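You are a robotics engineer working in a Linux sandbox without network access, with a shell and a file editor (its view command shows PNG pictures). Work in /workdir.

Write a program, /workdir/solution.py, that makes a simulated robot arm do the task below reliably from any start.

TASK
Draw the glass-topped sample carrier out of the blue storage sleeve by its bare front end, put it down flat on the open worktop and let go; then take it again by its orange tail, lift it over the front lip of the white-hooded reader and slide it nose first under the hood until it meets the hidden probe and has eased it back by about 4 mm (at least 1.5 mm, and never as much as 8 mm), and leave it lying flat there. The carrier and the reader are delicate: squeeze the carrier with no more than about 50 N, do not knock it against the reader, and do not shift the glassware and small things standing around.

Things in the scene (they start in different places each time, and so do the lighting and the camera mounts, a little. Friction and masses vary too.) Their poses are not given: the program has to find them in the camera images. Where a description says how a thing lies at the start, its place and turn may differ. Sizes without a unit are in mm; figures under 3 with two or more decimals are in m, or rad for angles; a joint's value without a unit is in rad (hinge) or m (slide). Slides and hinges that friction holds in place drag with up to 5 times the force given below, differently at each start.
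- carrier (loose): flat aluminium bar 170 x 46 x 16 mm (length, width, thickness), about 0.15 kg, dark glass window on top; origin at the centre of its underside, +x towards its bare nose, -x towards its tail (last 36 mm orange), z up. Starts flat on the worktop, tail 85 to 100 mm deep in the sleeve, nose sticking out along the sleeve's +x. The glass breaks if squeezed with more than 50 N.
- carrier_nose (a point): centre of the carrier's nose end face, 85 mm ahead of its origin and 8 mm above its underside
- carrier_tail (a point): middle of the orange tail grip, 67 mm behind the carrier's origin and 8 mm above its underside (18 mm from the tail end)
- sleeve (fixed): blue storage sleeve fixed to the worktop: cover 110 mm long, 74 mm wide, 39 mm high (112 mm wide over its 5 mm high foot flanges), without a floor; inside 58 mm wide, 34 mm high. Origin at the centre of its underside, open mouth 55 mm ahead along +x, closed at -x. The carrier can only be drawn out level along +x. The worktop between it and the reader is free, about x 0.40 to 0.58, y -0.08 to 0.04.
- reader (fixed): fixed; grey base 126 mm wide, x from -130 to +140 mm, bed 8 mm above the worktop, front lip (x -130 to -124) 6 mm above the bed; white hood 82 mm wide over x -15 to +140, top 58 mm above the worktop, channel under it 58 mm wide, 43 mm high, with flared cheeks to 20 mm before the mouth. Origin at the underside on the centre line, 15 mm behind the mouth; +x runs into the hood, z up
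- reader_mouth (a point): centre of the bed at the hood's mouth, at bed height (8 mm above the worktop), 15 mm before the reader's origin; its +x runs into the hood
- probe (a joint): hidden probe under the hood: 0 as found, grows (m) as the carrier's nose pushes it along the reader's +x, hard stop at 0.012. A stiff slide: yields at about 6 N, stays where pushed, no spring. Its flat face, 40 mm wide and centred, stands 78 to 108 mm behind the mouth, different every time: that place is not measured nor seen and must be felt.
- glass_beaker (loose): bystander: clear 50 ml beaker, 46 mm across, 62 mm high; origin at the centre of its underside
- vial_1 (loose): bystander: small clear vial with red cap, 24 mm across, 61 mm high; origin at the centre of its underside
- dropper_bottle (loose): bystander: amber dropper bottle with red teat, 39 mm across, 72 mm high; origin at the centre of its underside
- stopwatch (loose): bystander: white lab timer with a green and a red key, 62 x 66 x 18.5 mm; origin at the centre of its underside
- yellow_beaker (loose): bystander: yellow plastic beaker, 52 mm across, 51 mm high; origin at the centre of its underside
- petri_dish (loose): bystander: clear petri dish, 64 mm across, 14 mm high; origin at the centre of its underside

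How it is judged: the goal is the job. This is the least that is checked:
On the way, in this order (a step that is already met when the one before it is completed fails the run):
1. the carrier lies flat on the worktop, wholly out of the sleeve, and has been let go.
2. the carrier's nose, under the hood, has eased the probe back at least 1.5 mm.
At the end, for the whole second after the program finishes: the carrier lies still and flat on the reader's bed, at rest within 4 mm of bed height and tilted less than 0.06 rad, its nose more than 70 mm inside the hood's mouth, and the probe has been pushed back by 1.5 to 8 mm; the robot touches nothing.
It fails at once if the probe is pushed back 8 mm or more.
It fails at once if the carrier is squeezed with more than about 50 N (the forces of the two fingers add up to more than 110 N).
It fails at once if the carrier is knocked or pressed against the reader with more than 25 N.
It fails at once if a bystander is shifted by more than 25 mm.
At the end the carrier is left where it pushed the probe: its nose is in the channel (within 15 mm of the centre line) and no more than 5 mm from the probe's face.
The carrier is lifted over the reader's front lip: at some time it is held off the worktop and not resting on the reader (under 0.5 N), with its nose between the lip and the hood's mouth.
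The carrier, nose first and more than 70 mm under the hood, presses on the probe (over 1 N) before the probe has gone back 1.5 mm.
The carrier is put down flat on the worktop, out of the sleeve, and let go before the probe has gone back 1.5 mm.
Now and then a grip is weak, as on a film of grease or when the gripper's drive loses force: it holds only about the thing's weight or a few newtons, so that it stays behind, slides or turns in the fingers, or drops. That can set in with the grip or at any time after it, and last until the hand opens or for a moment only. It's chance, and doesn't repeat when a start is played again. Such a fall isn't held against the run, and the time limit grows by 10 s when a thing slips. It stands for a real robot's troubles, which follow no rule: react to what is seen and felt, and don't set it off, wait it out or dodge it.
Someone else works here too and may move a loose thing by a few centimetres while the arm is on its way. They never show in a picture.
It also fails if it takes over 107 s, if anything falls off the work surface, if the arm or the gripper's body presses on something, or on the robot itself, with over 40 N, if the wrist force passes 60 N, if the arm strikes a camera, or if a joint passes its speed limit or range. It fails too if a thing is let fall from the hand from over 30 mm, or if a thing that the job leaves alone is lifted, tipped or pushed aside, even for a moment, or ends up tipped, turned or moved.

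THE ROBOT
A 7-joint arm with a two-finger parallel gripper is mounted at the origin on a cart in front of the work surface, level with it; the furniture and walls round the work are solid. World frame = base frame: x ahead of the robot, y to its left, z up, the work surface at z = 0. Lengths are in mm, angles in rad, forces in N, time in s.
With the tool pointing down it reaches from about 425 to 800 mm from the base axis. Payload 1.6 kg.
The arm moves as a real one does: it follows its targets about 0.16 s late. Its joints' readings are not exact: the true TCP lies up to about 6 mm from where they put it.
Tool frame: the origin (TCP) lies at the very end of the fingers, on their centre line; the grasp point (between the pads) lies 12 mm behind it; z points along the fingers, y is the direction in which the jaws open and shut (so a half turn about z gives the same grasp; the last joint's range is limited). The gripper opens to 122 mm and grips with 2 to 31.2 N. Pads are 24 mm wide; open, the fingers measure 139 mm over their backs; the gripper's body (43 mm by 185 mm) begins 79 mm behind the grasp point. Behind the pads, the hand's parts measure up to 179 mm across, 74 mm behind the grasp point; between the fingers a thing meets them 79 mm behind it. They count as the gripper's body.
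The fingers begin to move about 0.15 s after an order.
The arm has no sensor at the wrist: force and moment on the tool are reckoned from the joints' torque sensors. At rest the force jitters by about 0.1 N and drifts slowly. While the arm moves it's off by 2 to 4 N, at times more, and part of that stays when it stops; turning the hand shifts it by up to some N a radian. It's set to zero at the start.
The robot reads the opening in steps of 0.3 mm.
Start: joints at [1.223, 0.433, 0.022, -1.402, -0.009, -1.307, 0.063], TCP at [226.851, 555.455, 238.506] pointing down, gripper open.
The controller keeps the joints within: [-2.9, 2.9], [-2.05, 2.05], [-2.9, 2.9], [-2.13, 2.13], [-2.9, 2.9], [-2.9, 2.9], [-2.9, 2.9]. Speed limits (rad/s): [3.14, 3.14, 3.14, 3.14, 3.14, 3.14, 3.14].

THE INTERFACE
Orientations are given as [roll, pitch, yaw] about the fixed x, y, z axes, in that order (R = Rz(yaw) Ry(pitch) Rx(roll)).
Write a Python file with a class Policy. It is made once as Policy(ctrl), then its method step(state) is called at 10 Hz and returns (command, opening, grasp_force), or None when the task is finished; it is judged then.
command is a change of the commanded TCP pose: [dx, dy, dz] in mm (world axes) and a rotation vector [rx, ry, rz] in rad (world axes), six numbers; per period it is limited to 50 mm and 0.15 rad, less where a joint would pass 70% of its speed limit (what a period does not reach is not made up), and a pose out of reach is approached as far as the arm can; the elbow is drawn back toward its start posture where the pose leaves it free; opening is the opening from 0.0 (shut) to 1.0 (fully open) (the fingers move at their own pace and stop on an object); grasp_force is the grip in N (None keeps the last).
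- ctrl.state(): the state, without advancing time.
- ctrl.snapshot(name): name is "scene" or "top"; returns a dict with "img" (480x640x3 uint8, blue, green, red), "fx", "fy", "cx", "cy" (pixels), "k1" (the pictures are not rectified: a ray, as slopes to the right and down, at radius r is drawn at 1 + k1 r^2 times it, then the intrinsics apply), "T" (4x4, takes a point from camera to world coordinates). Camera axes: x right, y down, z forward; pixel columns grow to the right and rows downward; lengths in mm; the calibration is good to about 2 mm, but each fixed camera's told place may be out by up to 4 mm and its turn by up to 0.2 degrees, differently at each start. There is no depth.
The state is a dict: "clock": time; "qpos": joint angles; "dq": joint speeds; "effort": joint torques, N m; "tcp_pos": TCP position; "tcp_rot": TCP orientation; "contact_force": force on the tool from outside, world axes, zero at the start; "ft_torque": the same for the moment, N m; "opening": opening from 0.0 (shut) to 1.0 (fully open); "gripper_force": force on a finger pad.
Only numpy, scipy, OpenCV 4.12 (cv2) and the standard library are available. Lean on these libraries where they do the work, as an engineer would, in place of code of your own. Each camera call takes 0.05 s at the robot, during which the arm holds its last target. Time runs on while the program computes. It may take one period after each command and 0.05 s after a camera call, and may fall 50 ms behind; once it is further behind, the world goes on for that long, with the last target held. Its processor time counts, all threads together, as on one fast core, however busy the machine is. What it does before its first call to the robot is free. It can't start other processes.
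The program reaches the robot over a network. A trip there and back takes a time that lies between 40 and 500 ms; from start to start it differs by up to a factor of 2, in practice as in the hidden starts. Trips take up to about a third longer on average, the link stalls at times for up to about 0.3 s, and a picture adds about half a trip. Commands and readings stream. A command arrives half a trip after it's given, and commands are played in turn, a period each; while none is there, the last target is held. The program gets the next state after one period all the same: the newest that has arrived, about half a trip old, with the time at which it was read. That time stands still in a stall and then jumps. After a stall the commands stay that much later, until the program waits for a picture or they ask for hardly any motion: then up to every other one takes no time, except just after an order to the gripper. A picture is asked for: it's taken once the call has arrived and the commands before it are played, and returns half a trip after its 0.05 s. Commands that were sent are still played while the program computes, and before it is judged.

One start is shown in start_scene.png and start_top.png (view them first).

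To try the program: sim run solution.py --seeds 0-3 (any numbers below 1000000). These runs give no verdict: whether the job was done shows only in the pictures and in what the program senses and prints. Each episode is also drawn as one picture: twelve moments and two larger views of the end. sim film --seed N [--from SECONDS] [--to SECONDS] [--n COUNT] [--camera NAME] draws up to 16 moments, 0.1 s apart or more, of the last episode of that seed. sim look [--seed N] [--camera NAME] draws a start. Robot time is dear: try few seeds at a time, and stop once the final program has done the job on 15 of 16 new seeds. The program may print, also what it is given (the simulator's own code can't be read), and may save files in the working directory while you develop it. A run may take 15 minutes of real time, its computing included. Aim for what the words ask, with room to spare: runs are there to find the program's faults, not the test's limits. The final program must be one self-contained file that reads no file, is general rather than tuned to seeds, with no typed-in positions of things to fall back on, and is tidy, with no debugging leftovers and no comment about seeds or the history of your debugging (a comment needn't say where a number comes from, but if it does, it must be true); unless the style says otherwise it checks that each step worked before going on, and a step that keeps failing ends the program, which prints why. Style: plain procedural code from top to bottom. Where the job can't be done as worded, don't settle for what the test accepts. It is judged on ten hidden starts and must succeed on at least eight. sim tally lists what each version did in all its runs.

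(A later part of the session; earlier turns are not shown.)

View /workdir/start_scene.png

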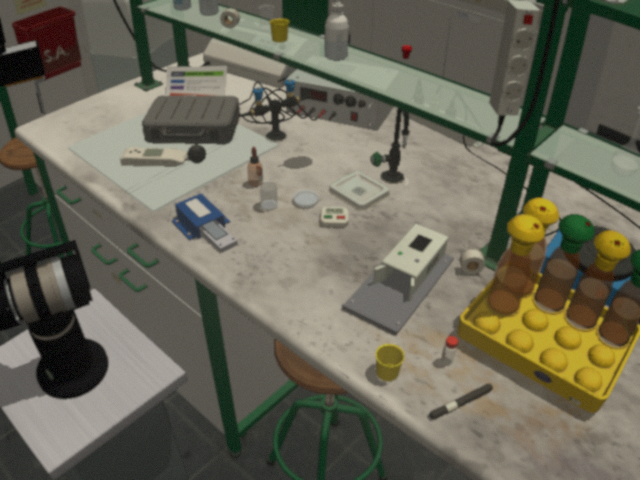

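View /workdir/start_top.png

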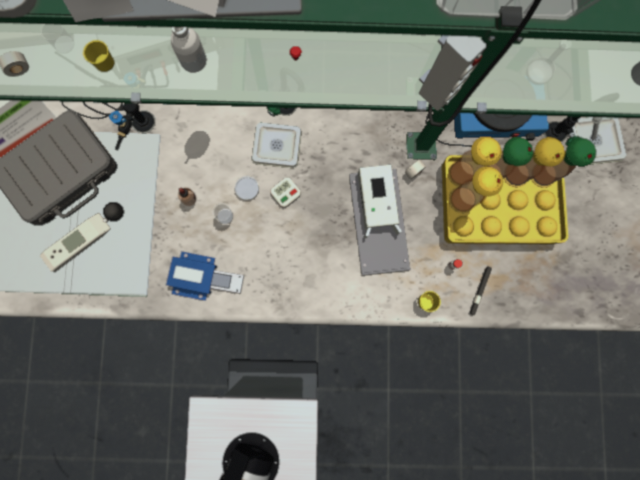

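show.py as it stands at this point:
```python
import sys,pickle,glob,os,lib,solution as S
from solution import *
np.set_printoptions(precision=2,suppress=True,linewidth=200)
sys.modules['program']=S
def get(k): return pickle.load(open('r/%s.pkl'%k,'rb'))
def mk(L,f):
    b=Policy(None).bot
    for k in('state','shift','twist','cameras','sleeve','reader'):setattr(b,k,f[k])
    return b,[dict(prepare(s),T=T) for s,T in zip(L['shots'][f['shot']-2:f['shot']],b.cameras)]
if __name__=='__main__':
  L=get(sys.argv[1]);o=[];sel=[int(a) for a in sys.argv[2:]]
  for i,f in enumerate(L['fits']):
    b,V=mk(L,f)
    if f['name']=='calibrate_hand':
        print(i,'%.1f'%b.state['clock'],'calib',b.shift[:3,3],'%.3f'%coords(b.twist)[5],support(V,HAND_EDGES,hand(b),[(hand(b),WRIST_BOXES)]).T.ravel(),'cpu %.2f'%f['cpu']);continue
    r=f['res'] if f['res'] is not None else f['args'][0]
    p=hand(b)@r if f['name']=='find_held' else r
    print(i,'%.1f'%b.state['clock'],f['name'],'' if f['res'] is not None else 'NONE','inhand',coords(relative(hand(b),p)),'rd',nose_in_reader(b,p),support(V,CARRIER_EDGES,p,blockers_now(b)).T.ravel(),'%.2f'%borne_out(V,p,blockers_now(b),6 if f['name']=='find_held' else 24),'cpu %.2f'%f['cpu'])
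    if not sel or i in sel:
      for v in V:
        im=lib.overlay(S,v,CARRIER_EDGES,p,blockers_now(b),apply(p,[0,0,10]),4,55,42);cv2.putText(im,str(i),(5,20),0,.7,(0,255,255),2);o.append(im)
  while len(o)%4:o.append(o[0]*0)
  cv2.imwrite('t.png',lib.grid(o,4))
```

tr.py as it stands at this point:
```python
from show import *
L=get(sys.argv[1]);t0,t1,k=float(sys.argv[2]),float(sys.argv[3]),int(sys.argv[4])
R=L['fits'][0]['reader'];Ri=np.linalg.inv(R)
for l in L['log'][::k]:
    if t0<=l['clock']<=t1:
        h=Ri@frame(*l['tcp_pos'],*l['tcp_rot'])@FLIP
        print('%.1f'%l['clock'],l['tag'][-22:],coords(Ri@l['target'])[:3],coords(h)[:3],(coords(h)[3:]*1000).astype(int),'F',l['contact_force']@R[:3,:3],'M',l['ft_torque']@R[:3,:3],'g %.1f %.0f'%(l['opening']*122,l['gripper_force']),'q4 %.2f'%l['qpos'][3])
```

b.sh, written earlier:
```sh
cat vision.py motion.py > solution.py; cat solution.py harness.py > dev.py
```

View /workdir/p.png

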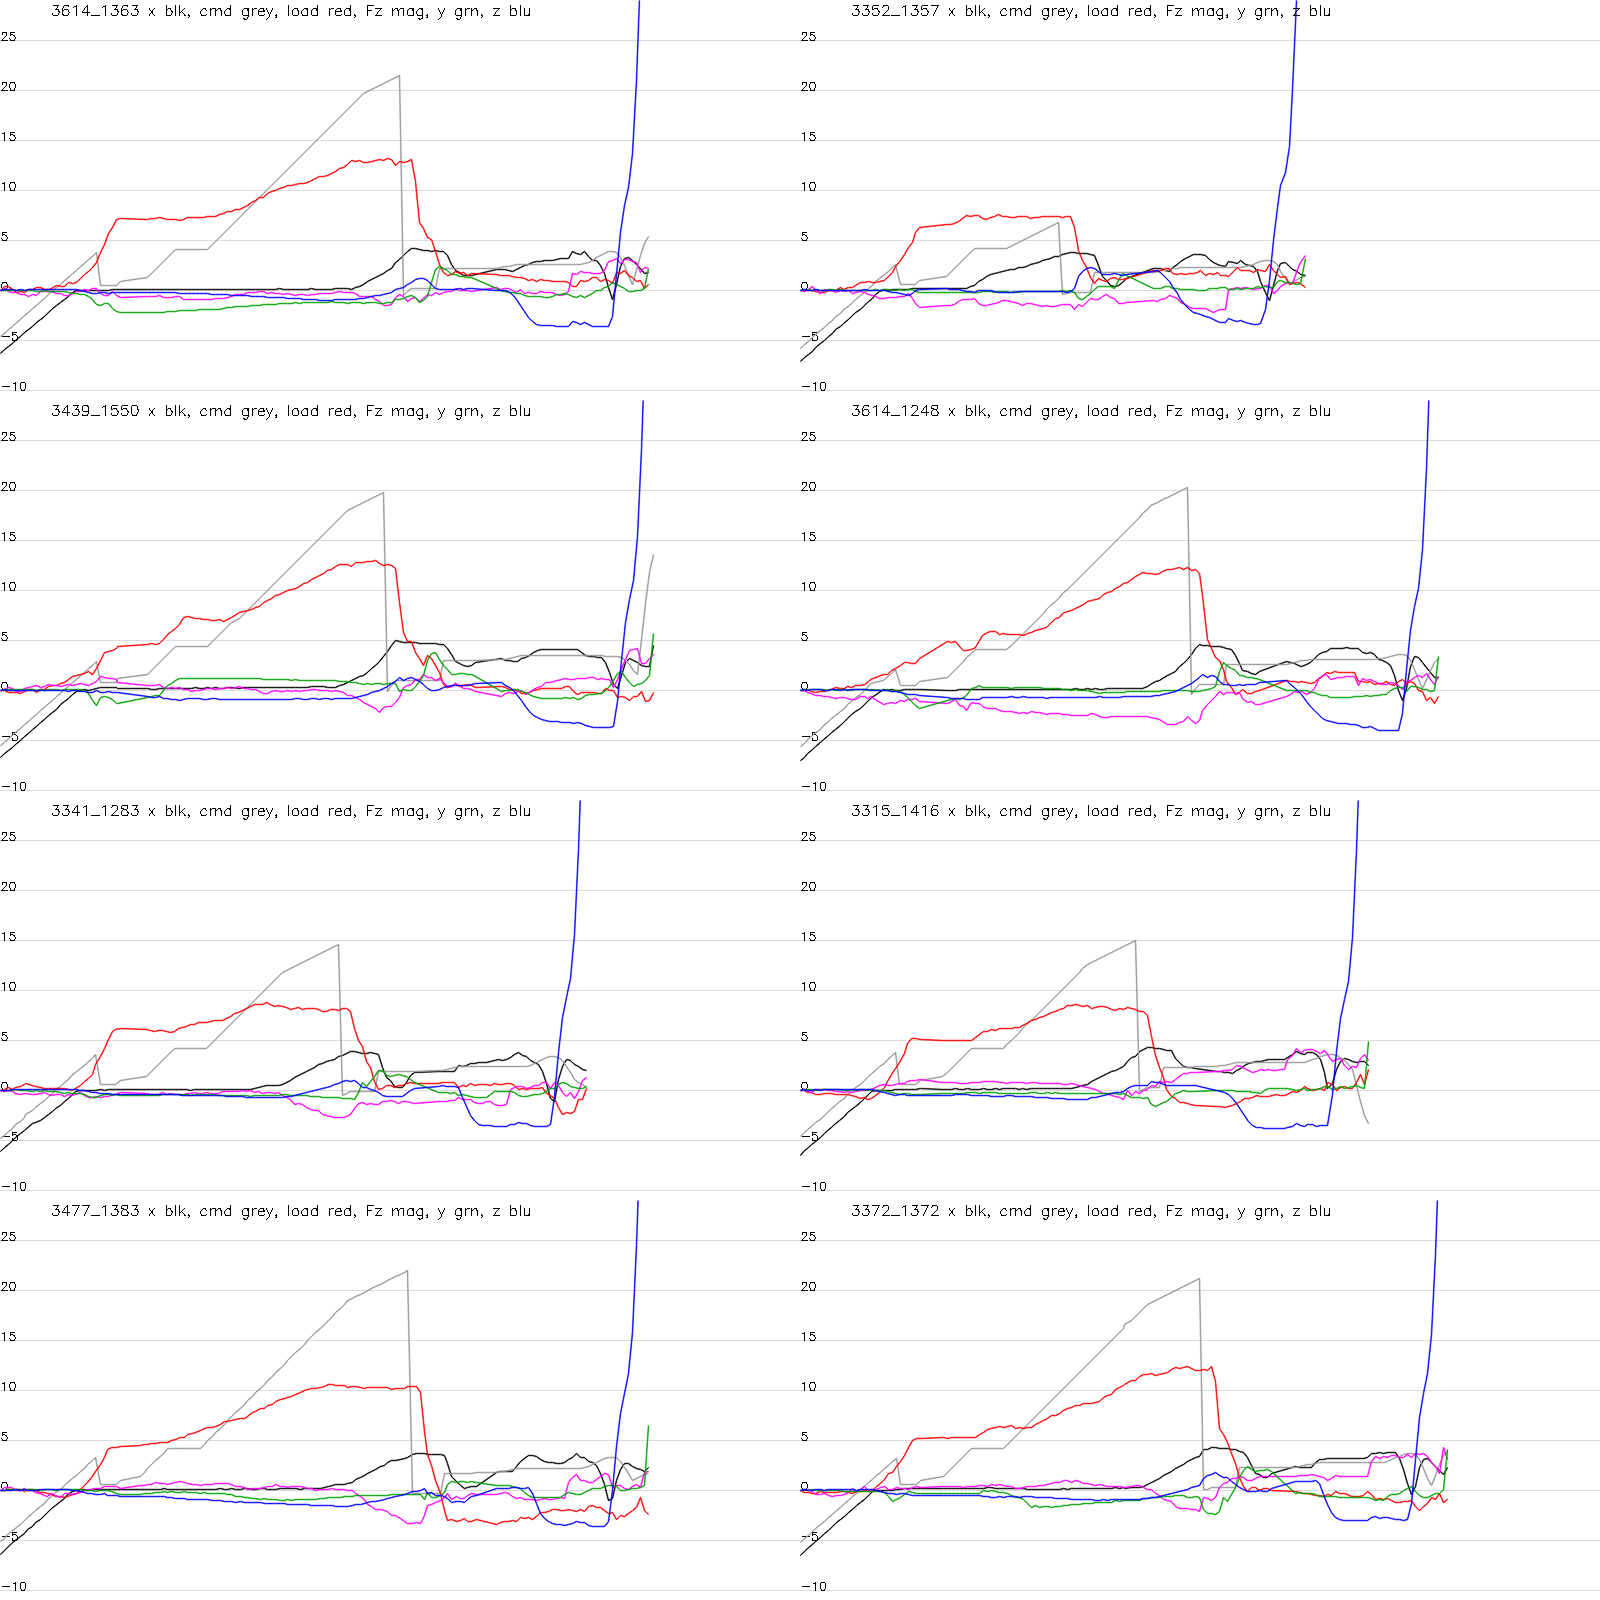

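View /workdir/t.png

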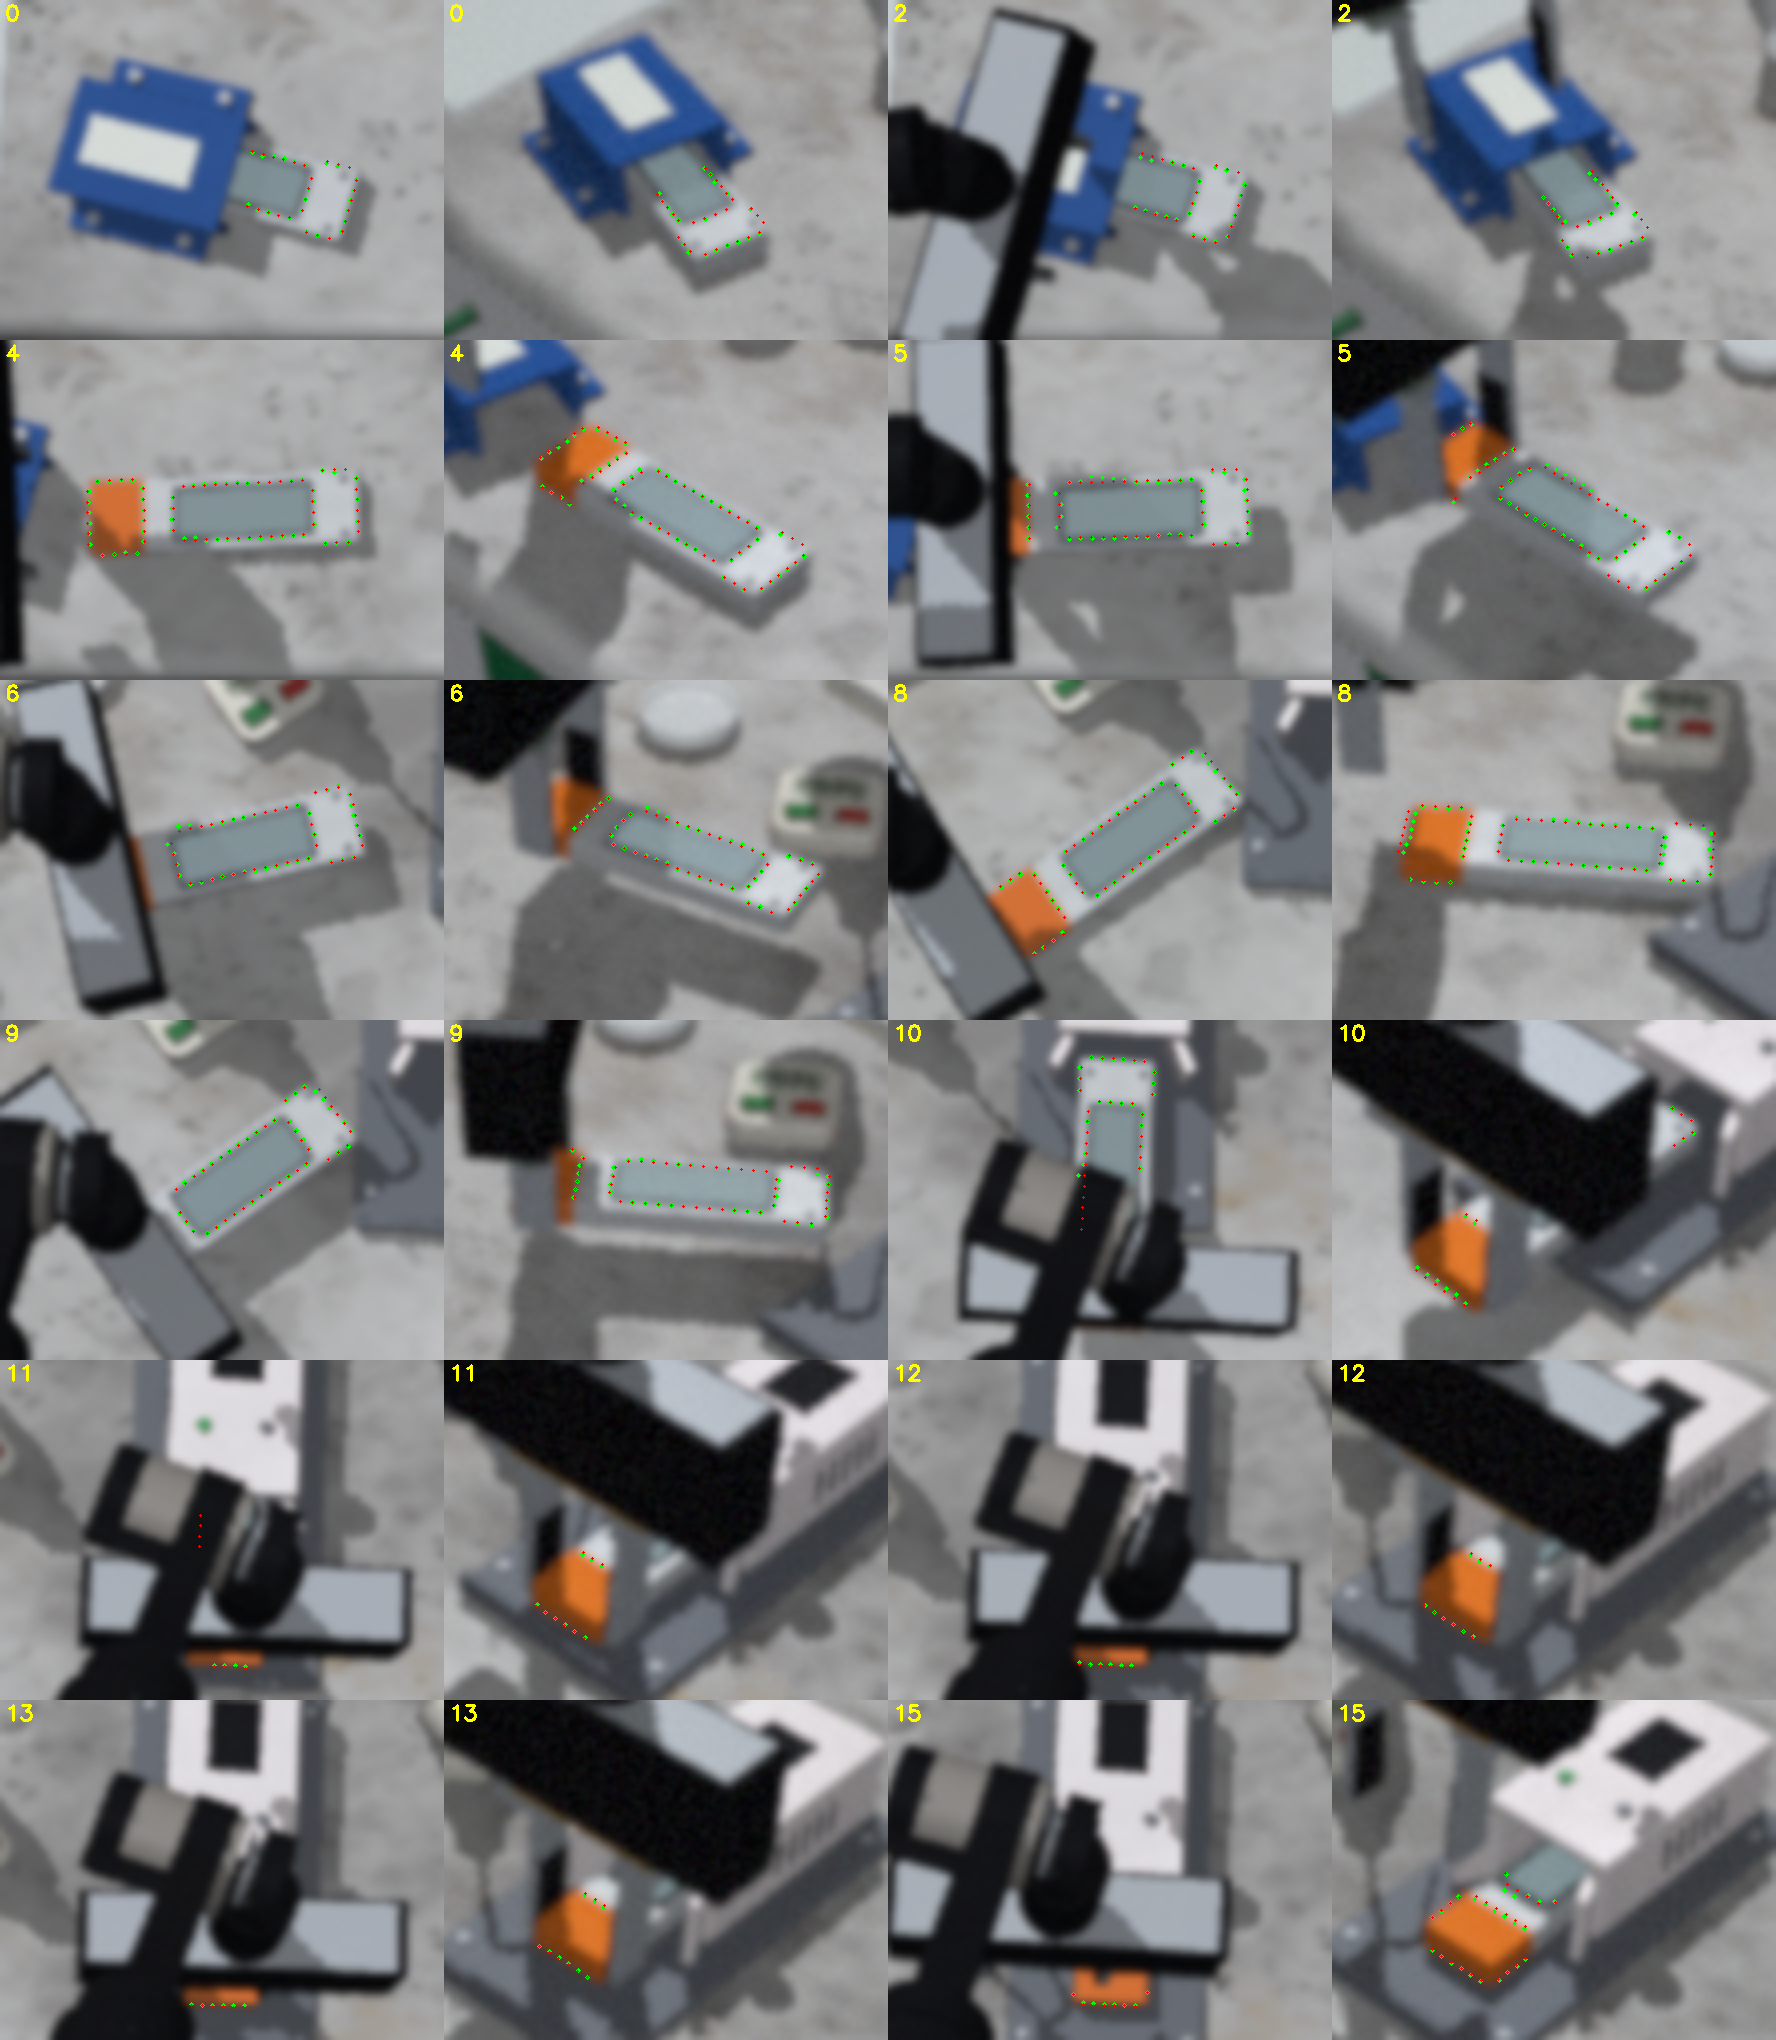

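```bash
cd /workdir; cat > t7.py <<'E'
from show import *
for f in sorted(glob.glob('r/*.pkl')):
    L=get(f[2:-4]);A=L['log']
    g=np.array([l['gripper_force'] for l in A if l['gap']<40 and 'set_gap' not in l['tag'] and 'let_go' not in l['tag']])
    fz=[];cur=[]
    for l in A:
        if 'grasp' in l['tag'] and l['tcp_pos'][2]<14 and l['opening']*122>60:cur.append(l['contact_force'][2])
        elif cur:fz.append(round(cur[-1]-np.median(cur[:4]),1));cur=[]
    dev=[np.linalg.norm(l['contact_force']-A[i-k]['contact_force']) for i,l in enumerate(A) for k in (20,) if 'steer_and_check/steer' in l['tag']]
    print(f,'grip min/max',g.min().round(1),g.max().round(1),np.sort(g)[:4],'dFz at landing',np.array(fz),'dF carry %.1f'%max(dev))
for l in get('3372_1372')['log']:
    if 28.3<l['clock']<30:print('%.2f'%l['clock'],'%.1f'%l['gripper_force'],'%.1f'%(l['opening']*122),l['contact_force'],l['ft_torque'],l['effort'][4:])
d=lib.load()[3];b=Policy(SimpleNamespace(snapshot=lambda n:d[n][0])).bot;b.state=d['state'];survey(b)
for t,s,st in pickle.load(open('exp1.pkl','rb'))[1]:
    b.state=st;b.target=reading(b);calibrate_hand(b,[dict(prepare(v),T=T) for v,T in zip((t,s),b.cameras)]);print(b.shift[:3,3])
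E
python3 t7.py
```

```text
r/3315_1416.pkl grip min/max 29.9 30.0 [29.87 29.87 29.87 29.87] dFz at landing [0.  0.4] dF carry 5.3
r/3341_1283.pkl grip min/max 29.9 30.0 [29.87 29.87 29.87 29.87] dFz at landing [-1.1 -0.4] dF carry 8.1
r/3352_1357.pkl grip min/max 29.7 30.0 [29.66 29.68 29.69 29.69] dFz at landing [-0.5 -0.3] dF carry 4.0
r/3372_1372.pkl grip min/max 25.2 30.4 [25.19 25.19 25.19 25.19] dFz at landing [ 1.6 -0.1 -1.1] dF carry 15.5
r/3439_1550.pkl grip min/max 30.0 30.0 [29.95 29.95 29.95 29.95] dFz at landing [ 1.1 -0.9] dF carry 4.9
r/3441_1414.pkl grip min/max 29.7 29.9 [29.7 29.7 29.7 29.7] dFz at landing [0.3 0. ] dF carry 3.8
r/3477_1383.pkl grip min/max 29.9 30.0 [29.94 29.95 29.95 29.95] dFz at landing [0.  0.1] dF carry 3.9
r/3574_1233.pkl grip min/max 30.0 30.0 [29.96 29.96 29.96 29.96] dFz at landing [0.5 0.4] dF carry 9.2
r/3596_1348.pkl grip min/max 29.9 30.0 [29.94 29.94 29.94 29.94] dFz at landing [0.  0.2] dF carry 7.1
r/3596_1419.pkl grip min/max 29.8 30.0 [29.78 29.79 29.79 29.79] dFz at landing [-0.5 -0.2] dF carry 3.6
r/3614_1248.pkl grip min/max 29.9 30.0 [29.91 29.91 29.91 29.91] dFz at landing [-0.6 -0.8] dF carry 3.4
r/3614_1363.pkl grip min/max 29.7 30.0 [29.71 29.71 29.71 29.71] dFz at landing [0.1 0.4] dF carry 4.4
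28.39 30.0 45.7 [-0.07  2.99 -0.25] [-0.01 -0.01  0.08] [-0.85  0.3   0.15]
28.49 30.0 45.7 [-0.23  3.09 -0.22] [-0.01 -0.02  0.07] [-0.86  0.31  0.14]
28.59 30.0 45.7 [-0.38  3.37 -0.09] [-0.01 -0.03  0.07] [-0.89  0.29 -0.  ]
28.69 25.3 45.7 [-0.45  4.31  0.05] [-0.02 -0.05  0.08] [-0.98  0.32 -0.01]
28.79 25.2 45.7 [-0.85  3.65  1.21] [-0.09 -0.08  0.06] [-0.85  0.32 -0.02]
28.89 25.2 45.7 [-0.86  2.7   0.95] [-0.08 -0.07  0.04] [-0.79  0.35 -0.03]
28.99 25.2 45.7 [-1.48  1.45  2.01] [-0.1  -0.12 -0.03] [-0.69  0.39 -0.1 ]
29.09 25.2 45.7 [-1.82  2.81  0.82] [-0.07 -0.08  0.01] [-0.81  0.47 -0.06]
29.19 25.2 45.7 [-2.51  3.25  0.98] [ 0.14 -0.07  0.03] [-0.99  0.6  -0.06]
29.29 30.0 45.7 [-3.37 10.96  3.89] [1.25 0.12 0.14] [-2.34  1.12  0.05]
29.39 30.0 45.7 [-5.27 16.5   6.51] [2.28 0.22 0.34] [-3.37  1.69  0.23]
29.49 30.1 45.7 [-5.91 21.33  7.08] [3.3  0.36 0.66] [-4.23  2.16  0.55]
29.59 30.4 45.7 [-6.59 24.71  7.  ] [4.17 0.47 1.14] [-4.73  2.23  0.99]
29.69 30.2 45.7 [-2.55  8.61  1.79] [ 1.25 -0.34  0.69] [-1.32 -0.05  0.85]
29.79 29.9 45.7 [-0.56  3.58 -0.56] [ 0.01 -0.    0.12] [-0.13 -0.14  0.19]
29.89 29.9 45.7 [-1.83  3.83  0.07] [0.04 0.09 0.09] [-0.21  0.11  0.04]
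29.99 29.9 45.7 [-1.39  4.73  1.53] [ 0.14 -0.03  0.18] [-0.99  0.51  0.09]
[-1.95  1.06  2.43]
[-2.1   1.41  2.  ]
[-2.21  2.37  1.98]
[-2.05  2.56  2.14]
```

```bash
cd /workdir; cat > t8.py <<'E'
from show import *
import itertools
for f in (sys.argv[1:] or [f[2:-4] for f in sorted(glob.glob('r/*.pkl'))]):
    A=get(f)['log'];o=[]
    for tag,g in itertools.groupby(A,lambda l:l['tag']):
        g=list(g)
        if tag.endswith('steer/move') or tag in('draw_out/move',) or tag.endswith('grasp/move'):
            d=[np.linalg.norm(l['contact_force']-g[0]['contact_force']) for l in g];o.append('%s%.0f:%.1f'%(tag.split('/')[-2][0],g[int(np.argmax(d))]['clock'],max(d)))
    print(f,*o)
E
python3 t8.py; python3 tr.py 3574_1233 24 29 2 | cut -c1-150
```

```text
3315_1416 g8:2.0 g10:2.0 d14:7.1 g21:2.3 g22:2.3 s24:2.7 s29:6.0 s33:2.7 s34:1.1 s49:0.8
3341_1283 g7:2.6 g9:1.9 d13:4.8 g19:2.3 g21:1.4 s23:2.5 s25:2.3 s30:7.8 s32:2.2 s35:1.6 s51:0.9
3352_1357 g8:2.8 g10:1.7 d12:4.9 g21:3.2 g23:1.3 s25:4.2 s29:4.4 s33:4.0 s34:1.8 s50:1.4
3372_1372 g7:3.9 g10:3.6 d12:8.6 g20:2.7 g22:1.1 s24:2.2 s26:2.3 s29:17.0 g34:2.4 g36:1.4 s38:1.9 s40:2.3 s46:4.7 s47:1.8 s69:0.6
3439_1550 g8:1.7 g10:2.5 d13:4.7 g20:2.9 g22:1.3 s25:2.6 s27:3.4 s30:4.6 s33:2.7 s35:2.2 s51:1.0
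3441_1414 g8:3.1 g10:1.4 d12:11.7 g20:4.0 g22:1.7 s24:2.0 s27:3.2 s32:2.1 s33:2.0 s52:1.4
3477_1383 g8:1.9 g10:2.4 d13:6.8 g20:2.2 g22:1.2 s24:3.2 s28:3.8 s30:2.0 s33:2.5 s54:1.0
3574_1233 g7:2.1 g9:2.1 d11:5.2 g19:1.8 g21:2.3 s23:2.5 s27:9.8 s28:1.3 s33:2.3 s34:1.4 s57:0.8
3596_1348 g7:2.7 g8:2.1 d12:4.5 g18:1.8 g20:1.6 s22:2.2 s24:2.3 s28:6.8 s32:3.3 s33:1.1 s52:1.0
3596_1419 g6:2.7 g9:1.7 d11:3.4 g18:4.9 g20:2.5 s22:2.7 s24:2.3 s28:4.4 s32:2.1 s33:1.6 s53:1.6
3614_1248 g8:3.4 g10:2.0 d15:5.1 g21:3.5 g23:2.2 s25:2.7 s28:3.6 s31:3.5 s35:3.1 s36:1.0 s54:1.8
3614_1363 g8:4.1 g10:1.9 d13:5.1 g21:3.8 g22:2.2 s25:4.6 s27:3.2 s31:4.1 s35:1.9 s36:1.5 s57:1.0
24.3 r_and_check/steer/move [-205.91  238.78   27.18] [-207.03  241.88   28.47] [   -4     1 -1518] F [  1.44 -14.97  -2.44] M [-2.44 -0.19 -0.68] g 4
24.5 r_and_check/steer/move [-201.75  229.14   27.18] [-207.23  242.46   28.33] [   -5     2 -1517] F [  1.33 -15.08  -2.08] M [-2.47 -0.19 -0.69] g 4
24.7 r_and_check/steer/move [-197.16  218.05   27.19] [-205.58  239.98   28.59] [   -4     2 -1495] F [  0.18 -14.13  -1.58] M [-2.32 -0.04 -0.66] g 4
24.9 r_and_check/steer/move [-192.41  206.22   27.19] [-200.48  231.55   29.3 ] [   -3     3 -1438] F [  0.2  -14.36  -2.56] M [-2.36  0.03 -0.69] g 4
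25.1 r_and_check/steer/move [-187.43  193.66   27.19] [-194.42  221.11   29.96] [    0     4 -1370] F [  2.38 -14.26  -3.04] M [-2.34 -0.31 -0.68] g 4
25.3 r_and_check/steer/move [-182.19  180.37   27.2 ] [-189.53  209.29   30.02] [    0     4 -1299] F [  2.77 -14.25  -2.62] M [-2.33 -0.38 -0.68] g 4
25.5 r_and_check/steer/move [-176.62  166.4    27.2 ] [-184.52  196.72   30.03] [    0     4 -1229] F [  3.88 -13.61  -1.28] M [-2.24 -0.61 -0.68] g 4
25.7 r_and_check/steer/move [-170.69  151.75   27.2 ] [-179.05  183.46   29.99] [    0     4 -1158] F [  4.08 -13.91  -0.99] M [-2.26 -0.72 -0.69] g 4
25.9 r_and_check/steer/move [-164.34  136.46   27.2 ] [-174.63  169.8    29.62] [   -1     4 -1091] F [  3.8  -13.37  -1.14] M [-2.19 -0.62 -0.67] g 4
26.1 r_and_check/steer/move [-169.56  118.28   27.21] [-170.48  153.93   28.89] [   -4     5 -1017] F [  5.38 -13.09  -0.59] M [-2.12 -0.91 -0.66] g 4
26.3 r_and_check/steer/move [-183.11   95.29   27.21] [-167.32  137.97   29.07] [ -10    8 -947] F [  4.44 -13.01  -3.23] M [-2.18 -0.66 -0.65] g 45.7
26.5 r_and_check/steer/move [-192.74   69.49   27.21] [-164.21  121.48   30.13] [   0    2 -822] F [  6.24 -12.75  -1.71] M [-2.16 -0.89 -0.67] g 45.7
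26.7 r_and_check/steer/move [-198.01   41.6    27.21] [-179.51   98.31   30.01] [  -7    7 -663] F [  5.56 -10.89  -3.3 ] M [-1.88 -0.84 -0.58] g 45.7
26.9 r_and_check/steer/move [-194.67   14.63   26.08] [-188.96   73.94   30.24] [  -6    7 -488] F [  6.18 -11.21  -2.56] M [-1.92 -0.98 -0.59] g 45.7
26.9 r_and_check/steer/move [-183.7    -0.4    23.47] [-190.23   69.5    30.27] [  -6    7 -458] F [  6.81 -10.02  -2.99] M [-1.74 -1.04 -0.55] g 45.7
27.3 er_and_check/look/hold [-182.51   -1.92   23.21] [-198.19   19.9    30.57] [ -10    7 -222] F [ 7.74 -7.04 -3.32] M [-1.18 -1.26 -0.5 ] g 45.7 30
27.5 er_and_check/look/hold [-182.51   -1.92   23.21] [-193.05   13.82   30.47] [ -5   5 -90] F [ 7.47 -4.56 -1.87] M [-0.89 -1.18 -0.43] g 45.7 30 q4
28.4 r_and_check/steer/move [-182.56   -2.52   23.18] [-182.42   -2.05   24.32] [-5  6 -1] F [ 5.8  -5.55 -2.21] M [-0.99 -0.9  -0.33] g 45.7 30 q4 -2
28.4 r_and_check/steer/move [-182.67   -4.12   23.12] [-182.42   -2.05   24.32] [-5  6 -1] F [ 5.8  -5.55 -2.21] M [-0.99 -0.9  -0.33] g 45.7 30 q4 -2
28.9 r_and_check/steer/move [-182.7    -4.72   23.1 ] [-182.33   -1.63   24.28] [-5  6 -2] F [ 6.11 -5.33 -2.31] M [-0.93 -0.94 -0.34] g 45.7 30 q4 -2
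```

```bash
cd /workdir; python3 tr.py 3477_1383 10 15 2 | cut -c1-150;echo; python3 tr.py 3372_1372 10 15 2 | cut -c1-150; echo;  python3 tr.py 3315_1416 11 15.5 2 | cut -c1-150
```

```text
10.1 draw_out/grasp/hold [-137.27  243.78   -0.05] [-137.24  243.8     1.79] [   -5     2 -1633] F [ 2.14 -0.26  0.31] M [ 0.07  0.27 -0.24] g 72.1 0 
10.3 draw_out/grasp/set_gap [-137.27  243.78   -0.05] [-137.25  243.81    0.3 ] [   -5     2 -1633] F [ 2.4  -0.12  0.14] M [ 0.04  0.27 -0.29] g 72.1
10.5 draw_out/grasp/set_gap [-137.27  243.78   -0.05] [-137.24  243.82    0.12] [   -5     2 -1633] F [2.36 0.03 0.08] M [ 0.01  0.25 -0.3 ] g 72.1 0 
10.7 draw_out/grasp/set_gap [-137.27  243.78   -0.05] [-137.21  243.83    0.08] [   -5     2 -1633] F [2.27 0.03 0.03] M [ 0.01  0.24 -0.29] g 64.2 0 
10.9 draw_out/grasp/set_gap [-137.27  243.78   -0.05] [-137.23  243.83    0.09] [   -5     2 -1633] F [ 2.35 -0.04  0.17] M [ 0.03  0.26 -0.29] g 54.5
11.1 out/grasp/set_gap/hold [-137.27  243.78   -0.05] [-137.31  243.83    0.07] [   -5     2 -1632] F [2.21 0.05 0.11] M [-0.    0.22 -0.3 ] g 45.7 30
11.3 draw_out/move [-137.25  243.18    0.02] [-137.32  243.83    0.06] [   -5     2 -1632] F [2.18 0.14 0.06] M [ 0.    0.22 -0.29] g 45.7 30 q4 -1.99
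11.5 draw_out/move [-136.99  237.32    0.68] [-137.29  243.79    0.09] [   -5     2 -1632] F [2.18 0.08 0.12] M [ 0.    0.23 -0.31] g 45.7 30 q4 -1.99
11.7 draw_out/move [-136.62  228.72    1.65] [-136.98  242.45    0.06] [   -5     2 -1629] F [2.23 0.95 1.18] M [ 0.1   0.24 -0.32] g 45.7 30 q4 -1.99
11.9 draw_out/move [-136.72  220.08    2.06] [-136.3   236.69    0.04] [   -5     3 -1628] F [1.94 2.02 5.3 ] M [ 0.23  0.22 -0.32] g 45.7 30 q4 -1.99
12.1 draw_out/move [-137.16  211.41    2.06] [-135.83  228.4     0.04] [   -6     2 -1628] F [3.22 2.74 5.67] M [ 0.2   0.22 -0.52] g 45.7 30 q4 -1.99
12.3 draw_out/move [-137.61  202.75    2.06] [-136.4   219.79    0.08] [   -7     2 -1627] F [3.55 1.23 4.75] M [ 0.24  0.14 -0.38] g 45.7 30 q4 -1.99
12.5 draw_out/move [-138.06  194.08    2.06] [-136.88  210.8     0.09] [   -7     2 -1627] F [3.86 0.81 5.89] M [ 0.42  0.3  -0.36] g 45.7 30 q4 -2.00
12.7 draw_out/move [-138.51  185.41    2.06] [-137.33  202.53    0.08] [   -7     2 -1627] F [3.85 1.49 5.69] M [ 0.32  0.29 -0.44] g 45.7 30 q4 -2.00
12.9 draw_out/move [-137.99  176.71    2.06] [-137.76  193.88    0.1 ] [   -7     2 -1627] F [3.49 0.7  6.64] M [ 0.52  0.35 -0.28] g 45.7 30 q4 -2.01
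13.1 draw_out/move [-137.44  168.01    2.06] [-138.06  184.93    0.11] [   -8     2 -1626] F [3.47 1.97 5.89] M [ 0.32  0.3  -0.46] g 45.7 30 q4 -2.01
13.3 draw_out/move [-137.54  159.34    2.06] [-137.84  175.24    0.11] [   -8     1 -1622] F [3.29 1.28 5.95] M [ 0.43  0.35 -0.36] g 45.7 30 q4 -2.01
13.5 draw_out/move [-137.99  150.69    2.06] [-138.49  165.94    0.21] [   -9     0 -1619] F [4.15 1.04 1.64] M [ 0.16  0.37 -0.54] g 45.7 30 q4 -2.01
13.7 draw_out/move [-138.43  142.04    2.06] [-139.31  156.93    0.55] [   -9     1 -1618] F [ 3.02  0.57 -0.44] M [ 0.05  0.41 -0.43] g 45.7 30 q4 -2
13.9 draw_out/move [-138.88  133.38    2.06] [-138.98  148.46    1.38] [   -7     1 -1618] F [ 3.97 -0.14 -0.7 ] M [ 0.05  0.56 -0.46] g 45.7 30 q4 -2
14.1 draw_out/move [-139.15  128.02    0.39] [-138.77  140.17    1.99] [   -5     2 -1618] F [ 4.11  0.05 -1.02] M [-0.03  0.54 -0.53] g 45.7 30 q4 -2
14.3 draw_out/let_go/hold [-139.18  127.53    0.06] [-138.89  132.12    1.95] [   -5     2 -1618] F [ 3.35  0.86 -1.55] M [-0.19  0.37 -0.52] g 45.7 3
14.5 draw_out/let_go/hold [-139.18  127.53    0.06] [-138.73  126.46    1.6 ] [   -3     2 -1621] F [ 3.01  0.61 -2.18] M [-0.22  0.28 -0.46] g 45.7 3
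14.7 raw_out/let_go/set_gap [-139.18  127.53    0.06] [-138.67  125.01    1.5 ] [   -2     3 -1624] F [ 2.87  1.34 -2.15] M [-0.23  0.25 -0.48] g 45.7
14.9 raw_out/let_go/set_gap [-139.18  127.53    0.06] [-138.65  126.2     1.52] [   -2     3 -1621] F [ 2.71  0.96 -2.38] M [-0.3   0.23 -0.48] g 45.7

10.2 draw_out/grasp/set_gap [-210.26  305.39    1.25] [-210.18  305.46    2.22] [   -5     2 -1772] F [-1.05  3.54  2.86] M [-0.22 -0.04 -0.03] g 72.1
10.4 draw_out/grasp/set_gap [-210.26  305.39    1.25] [-210.14  305.5     1.9 ] [   -5     2 -1772] F [-0.75  3.73  2.91] M [-0.23 -0.03 -0.02] g 72.1
10.6 draw_out/grasp/set_gap [-210.26  305.39    1.25] [-210.16  305.51    1.85] [   -5     2 -1772] F [-0.82  3.71  2.94] M [-0.23 -0.04 -0.02] g 66.6
10.8 draw_out/grasp/set_gap [-210.26  305.39    1.25] [-210.14  305.46    1.85] [   -5     2 -1772] F [-0.73  3.63  2.84] M [-0.22 -0.04 -0.01] g 57.2
11.0 out/grasp/set_gap/hold [-210.26  305.39    1.25] [-210.06  305.5     1.82] [   -4     2 -1773] F [-0.67  3.58  2.95] M [-0.24 -0.05 -0.04] g 46.3
11.2 draw_out/move [-210.37  304.79    1.32] [-209.97  305.49    1.86] [   -4     2 -1771] F [-0.75  3.49  2.96] M [-0.22 -0.03 -0.03] g 46.0 30 q4 -2
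11.4 draw_out/move [-211.41  298.86    1.96] [-209.99  305.46    1.84] [   -4     2 -1772] F [-0.69  3.37  2.94] M [-0.23 -0.02 -0.02] g 46.0 30 q4 -2
11.6 draw_out/move [-212.95  290.15    2.9 ] [-210.02  305.22    1.83] [   -4     2 -1770] F [-0.41  3.62  4.24] M [-0.15 -0.05 -0.05] g 46.0 30 q4 -2
11.8 draw_out/move [-214.49  281.44    3.84] [-210.57  301.83    1.78] [   -5     2 -1759] F [ 0.03  5.73 11.2 ] M [ 0.15 -0.11  0.01] g 46.0 30 q4 -2
12.0 draw_out/move [-216.14  272.69    3.86] [-212.25  294.06    1.8 ] [   -6     3 -1752] F [1.16 5.59 9.44] M [ 0.1  -0.22  0.1 ] g 46.0 30 q4 -2.05
12.2 draw_out/move [-217.79  263.95    3.86] [-214.56  285.65    1.86] [   -9     2 -1751] F [0.98 4.76 7.7 ] M [ 0.09 -0.19  0.09] g 46.0 30 q4 -2.06
12.4 draw_out/move [-219.45  255.2     3.86] [-216.33  276.67    1.89] [   -9     2 -1750] F [1.56 4.35 7.27] M [ 0.12 -0.17  0.12] g 46.0 30 q4 -2.07
12.6 draw_out/move [-221.1   246.46    3.86] [-217.95  267.82    1.91] [   -9     1 -1750] F [1.6  5.01 6.16] M [ 0.18 -0.15  0.15] g 46.0 30 q4 -2.07
12.8 draw_out/move [-218.14  236.92    3.86] [-219.53  259.1     1.93] [   -9     2 -1750] F [1.54 4.72 5.26] M [ 0.22 -0.15  0.12] g 46.0 30 q4 -2.08
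13.0 draw_out/move [-210.17  226.97    3.86] [-221.12  250.69    1.92] [  -10     2 -1750] F [1.09 5.81 4.37] M [ 0.25 -0.16  0.11] g 46.0 30 q4 -2.08
13.2 draw_out/move [-200.58  217.57    3.86] [-220.31  237.72    1.98] [  -12     0 -1721] F [0.38 5.82 5.91] M [ 0.16 -0.09  0.1 ] g 46.0 30 q4 -2.08
13.4 draw_out/move [-185.85  209.34    3.86] [-215.74  227.71    2.25] [  -17     1 -1664] F [-0.55  3.95 -0.88] M [-0.06 -0.03  0.04] g 46.0 30 q4 -2
13.6 draw_out/move [-180.08  201.4     3.86] [-204.72  218.32    2.87] [  -14     3 -1585] F [-1.5   3.55 -0.91] M [-0.11 -0.03 -0.01] g 46.0 30 q4 -2
13.8 draw_out/move [-181.73  192.66    3.86] [-190.07  210.12    2.85] [  -11     3 -1487] F [-0.98  3.54 -1.61] M [-0.07 -0.04  0.03] g 46.0 30 q4 -2
14.0 draw_out/move [-183.39  183.92    3.86] [-184.13  201.64    3.33] [   -9     3 -1452] F [-0.52  3.79 -1.81] M [-0.12 -0.03  0.05] g 46.0 30 q4 -2
14.2 draw_out/move [-184.9   175.92    3.42] [-183.53  192.4     3.55] [   -8     2 -1452] F [ 0.    4.14 -0.61] M [-0.21 -0.04  0.1 ] g 46.0 30 q4 -2
14.4 draw_out/move [-185.33  173.62    1.86] [-183.73  183.36    3.52] [   -7     2 -1453] F [-0.94  4.02 -0.27] M [-0.22 -0.06  0.05] g 46.0 30 q4 -2
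14.6 draw_out/let_go/hold [-185.33  173.62    1.86] [-183.34  175.69    3.45] [   -4     1 -1454] F [-0.33  3.23  0.26] M [-0.21 -0.04  0.06] g 46.0 3
14.8 raw_out/let_go/set_gap [-185.33  173.62    1.86] [-184.04  171.18    2.96] [   -3     1 -1459] F [0.02 3.76 1.6 ] M [-0.25 -0.06  0.09] g 46.0 30
15.0 raw_out/let_go/set_gap [-185.33  173.62    1.86] [-184.99  171.2     2.57] [   -4     2 -1460] F [-0.18  3.83  1.76] M [-0.25 -0.08  0.07] g 46.0

11.0 draw_out/grasp/set_gap [-127.09  288.68    0.09] [-127.46  288.53   -1.05] [   -7     2 -1214] F [-6.62 -1.71 -1.25] M [-0.04 -0.18  0.54] g 54.5
11.2 out/grasp/set_gap/hold [-127.09  288.68    0.09] [-127.74  288.38   -1.37] [   -8     2 -1212] F [-6.89 -1.94 -0.31] M [-0.02 -0.21  0.53] g 46.0
11.4 draw_out/move [-126.95  288.09    0.11] [-127.7   288.39   -1.38] [   -9     2 -1212] F [-7.07 -1.98  1.39] M [ 0.02 -0.2   0.54] g 46.0 30 q4 -1
11.6 draw_out/move [-125.54  282.26    0.3 ] [-127.76  288.35   -1.39] [   -8     2 -1212] F [-6.91 -2.04  0.24] M [ 0.01 -0.21  0.54] g 46.0 30 q4 -1
11.8 draw_out/move [-123.47  273.7     0.58] [-127.76  288.33   -1.32] [   -7     2 -1213] F [-6.79 -1.91 -1.98] M [-0.02 -0.18  0.54] g 46.0 30 q4 -1
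12.0 draw_out/move [-120.43  265.43    0.62] [-125.68  280.6    -0.53] [   -6     2 -1216] F [-5.99 -2.98 -3.38] M [-0.15 -0.17  0.45] g 46.0 30 q4 -1
12.2 draw_out/move [-117.27  257.19    0.62] [-122.94  271.71    0.16] [   -5     2 -1215] F [-5.95 -1.88 -3.26] M [-0.17 -0.21  0.48] g 46.0 30 q4 -1
12.4 draw_out/move [-114.1   248.95    0.62] [-119.68  263.53    0.22] [   -4     2 -1215] F [-6.02 -1.82 -2.52] M [-0.11 -0.23  0.47] g 46.0 30 q4 -1
12.6 draw_out/move [-110.94  240.71    0.62] [-117.87  254.94    0.07] [   -6     2 -1215] F [-5.55 -1.89 -2.73] M [-0.12 -0.2   0.43] g 46.0 30 q4 -1
12.8 draw_out/move [-110.96  231.29    0.62] [-115.2   246.72    0.34] [   -7     2 -1214] F [-6.96 -2.99 -2.41] M [-0.06 -0.25  0.51] g 46.0 30 q4 -1
13.0 draw_out/move [-116.96  220.09    0.62] [-110.54  239.04    1.46] [   -3     2 -1216] F [-5.49 -3.39 -2.38] M [-0.04 -0.24  0.4 ] g 46.0 30 q4 -1
13.2 draw_out/move [-123.76  209.31    0.62] [-109.3   231.69    1.05] [    0     4 -1242] F [-5.27 -3.77 -2.94] M [-0.07 -0.26  0.38] g 46.0 30 q4 -1
13.4 draw_out/move [-137.78  198.29    0.62] [-117.32  218.82    0.23] [   -4     3 -1305] F [-7.61 -2.56 -3.64] M [-0.19 -0.22  0.55] g 46.0 30 q4 -1
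13.6 draw_out/move [-148.05  189.22    0.62] [-126.69  207.02    0.55] [   -4     3 -1388] F [-7.28 -1.39 -4.42] M [-0.26 -0.16  0.54] g 46.0 30 q4 -1
13.8 draw_out/move [-151.94  181.      0.62] [-139.74  193.85    0.82] [   -5     2 -1499] F [-6.19 -1.99 -4.11] M [-0.24 -0.08  0.34] g 46.0 30 q4 -1
14.0 draw_out/move [-155.82  173.11    0.62] [-149.04  185.58    0.77] [   -8     2 -1569] F [-6.23 -1.34 -3.97] M [-0.24 -0.09  0.36] g 46.0 30 q4 -1
14.2 draw_out/move [-159.68  165.53    0.62] [-152.77  180.55    0.7 ] [   -6     2 -1611] F [-5.56 -0.47 -4.61] M [-0.31  0.    0.37] g 46.0 30 q4 -1
14.4 draw_out/move [-162.64  158.79    0.16] [-156.89  173.8     0.64] [   -5     2 -1656] F [-4.67 -0.76 -4.8 ] M [-0.29  0.05  0.26] g 46.0 30 q4 -1
14.6 draw_out/move [-161.81  156.63   -1.38] [-160.52  165.07    0.64] [   -5     2 -1703] F [-4.86 -1.01 -3.95] M [-0.23  0.    0.24] g 46.0 30 q4 -1
14.8 draw_out/let_go/hold [-161.81  156.63   -1.38] [-162.13  158.49   -0.04] [   -5     2 -1731] F [-6.27 -0.58 -3.05] M [-0.19 -0.08  0.33] g 46.0 3
15.0 raw_out/let_go/set_gap [-161.81  156.63   -1.38] [-161.34  155.25   -0.17] [   -3     3 -1738] F [-6.17 -0.31 -2.62] M [-0.15 -0.13  0.35] g 46.0
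15.2 raw_out/let_go/set_gap [-161.81  156.63   -1.38] [-161.32  154.55   -0.21] [   -2     2 -1740] F [-6.2   0.08 -2.35] M [-0.13 -0.14  0.38] g 46.0
15.4 raw_out/let_go/set_gap [-161.81  156.63   -1.38] [-161.35  155.43   -0.43] [   -3     2 -1738] F [-6.51 -0.08 -2.07] M [-0.09 -0.14  0.39] g 46.3
```

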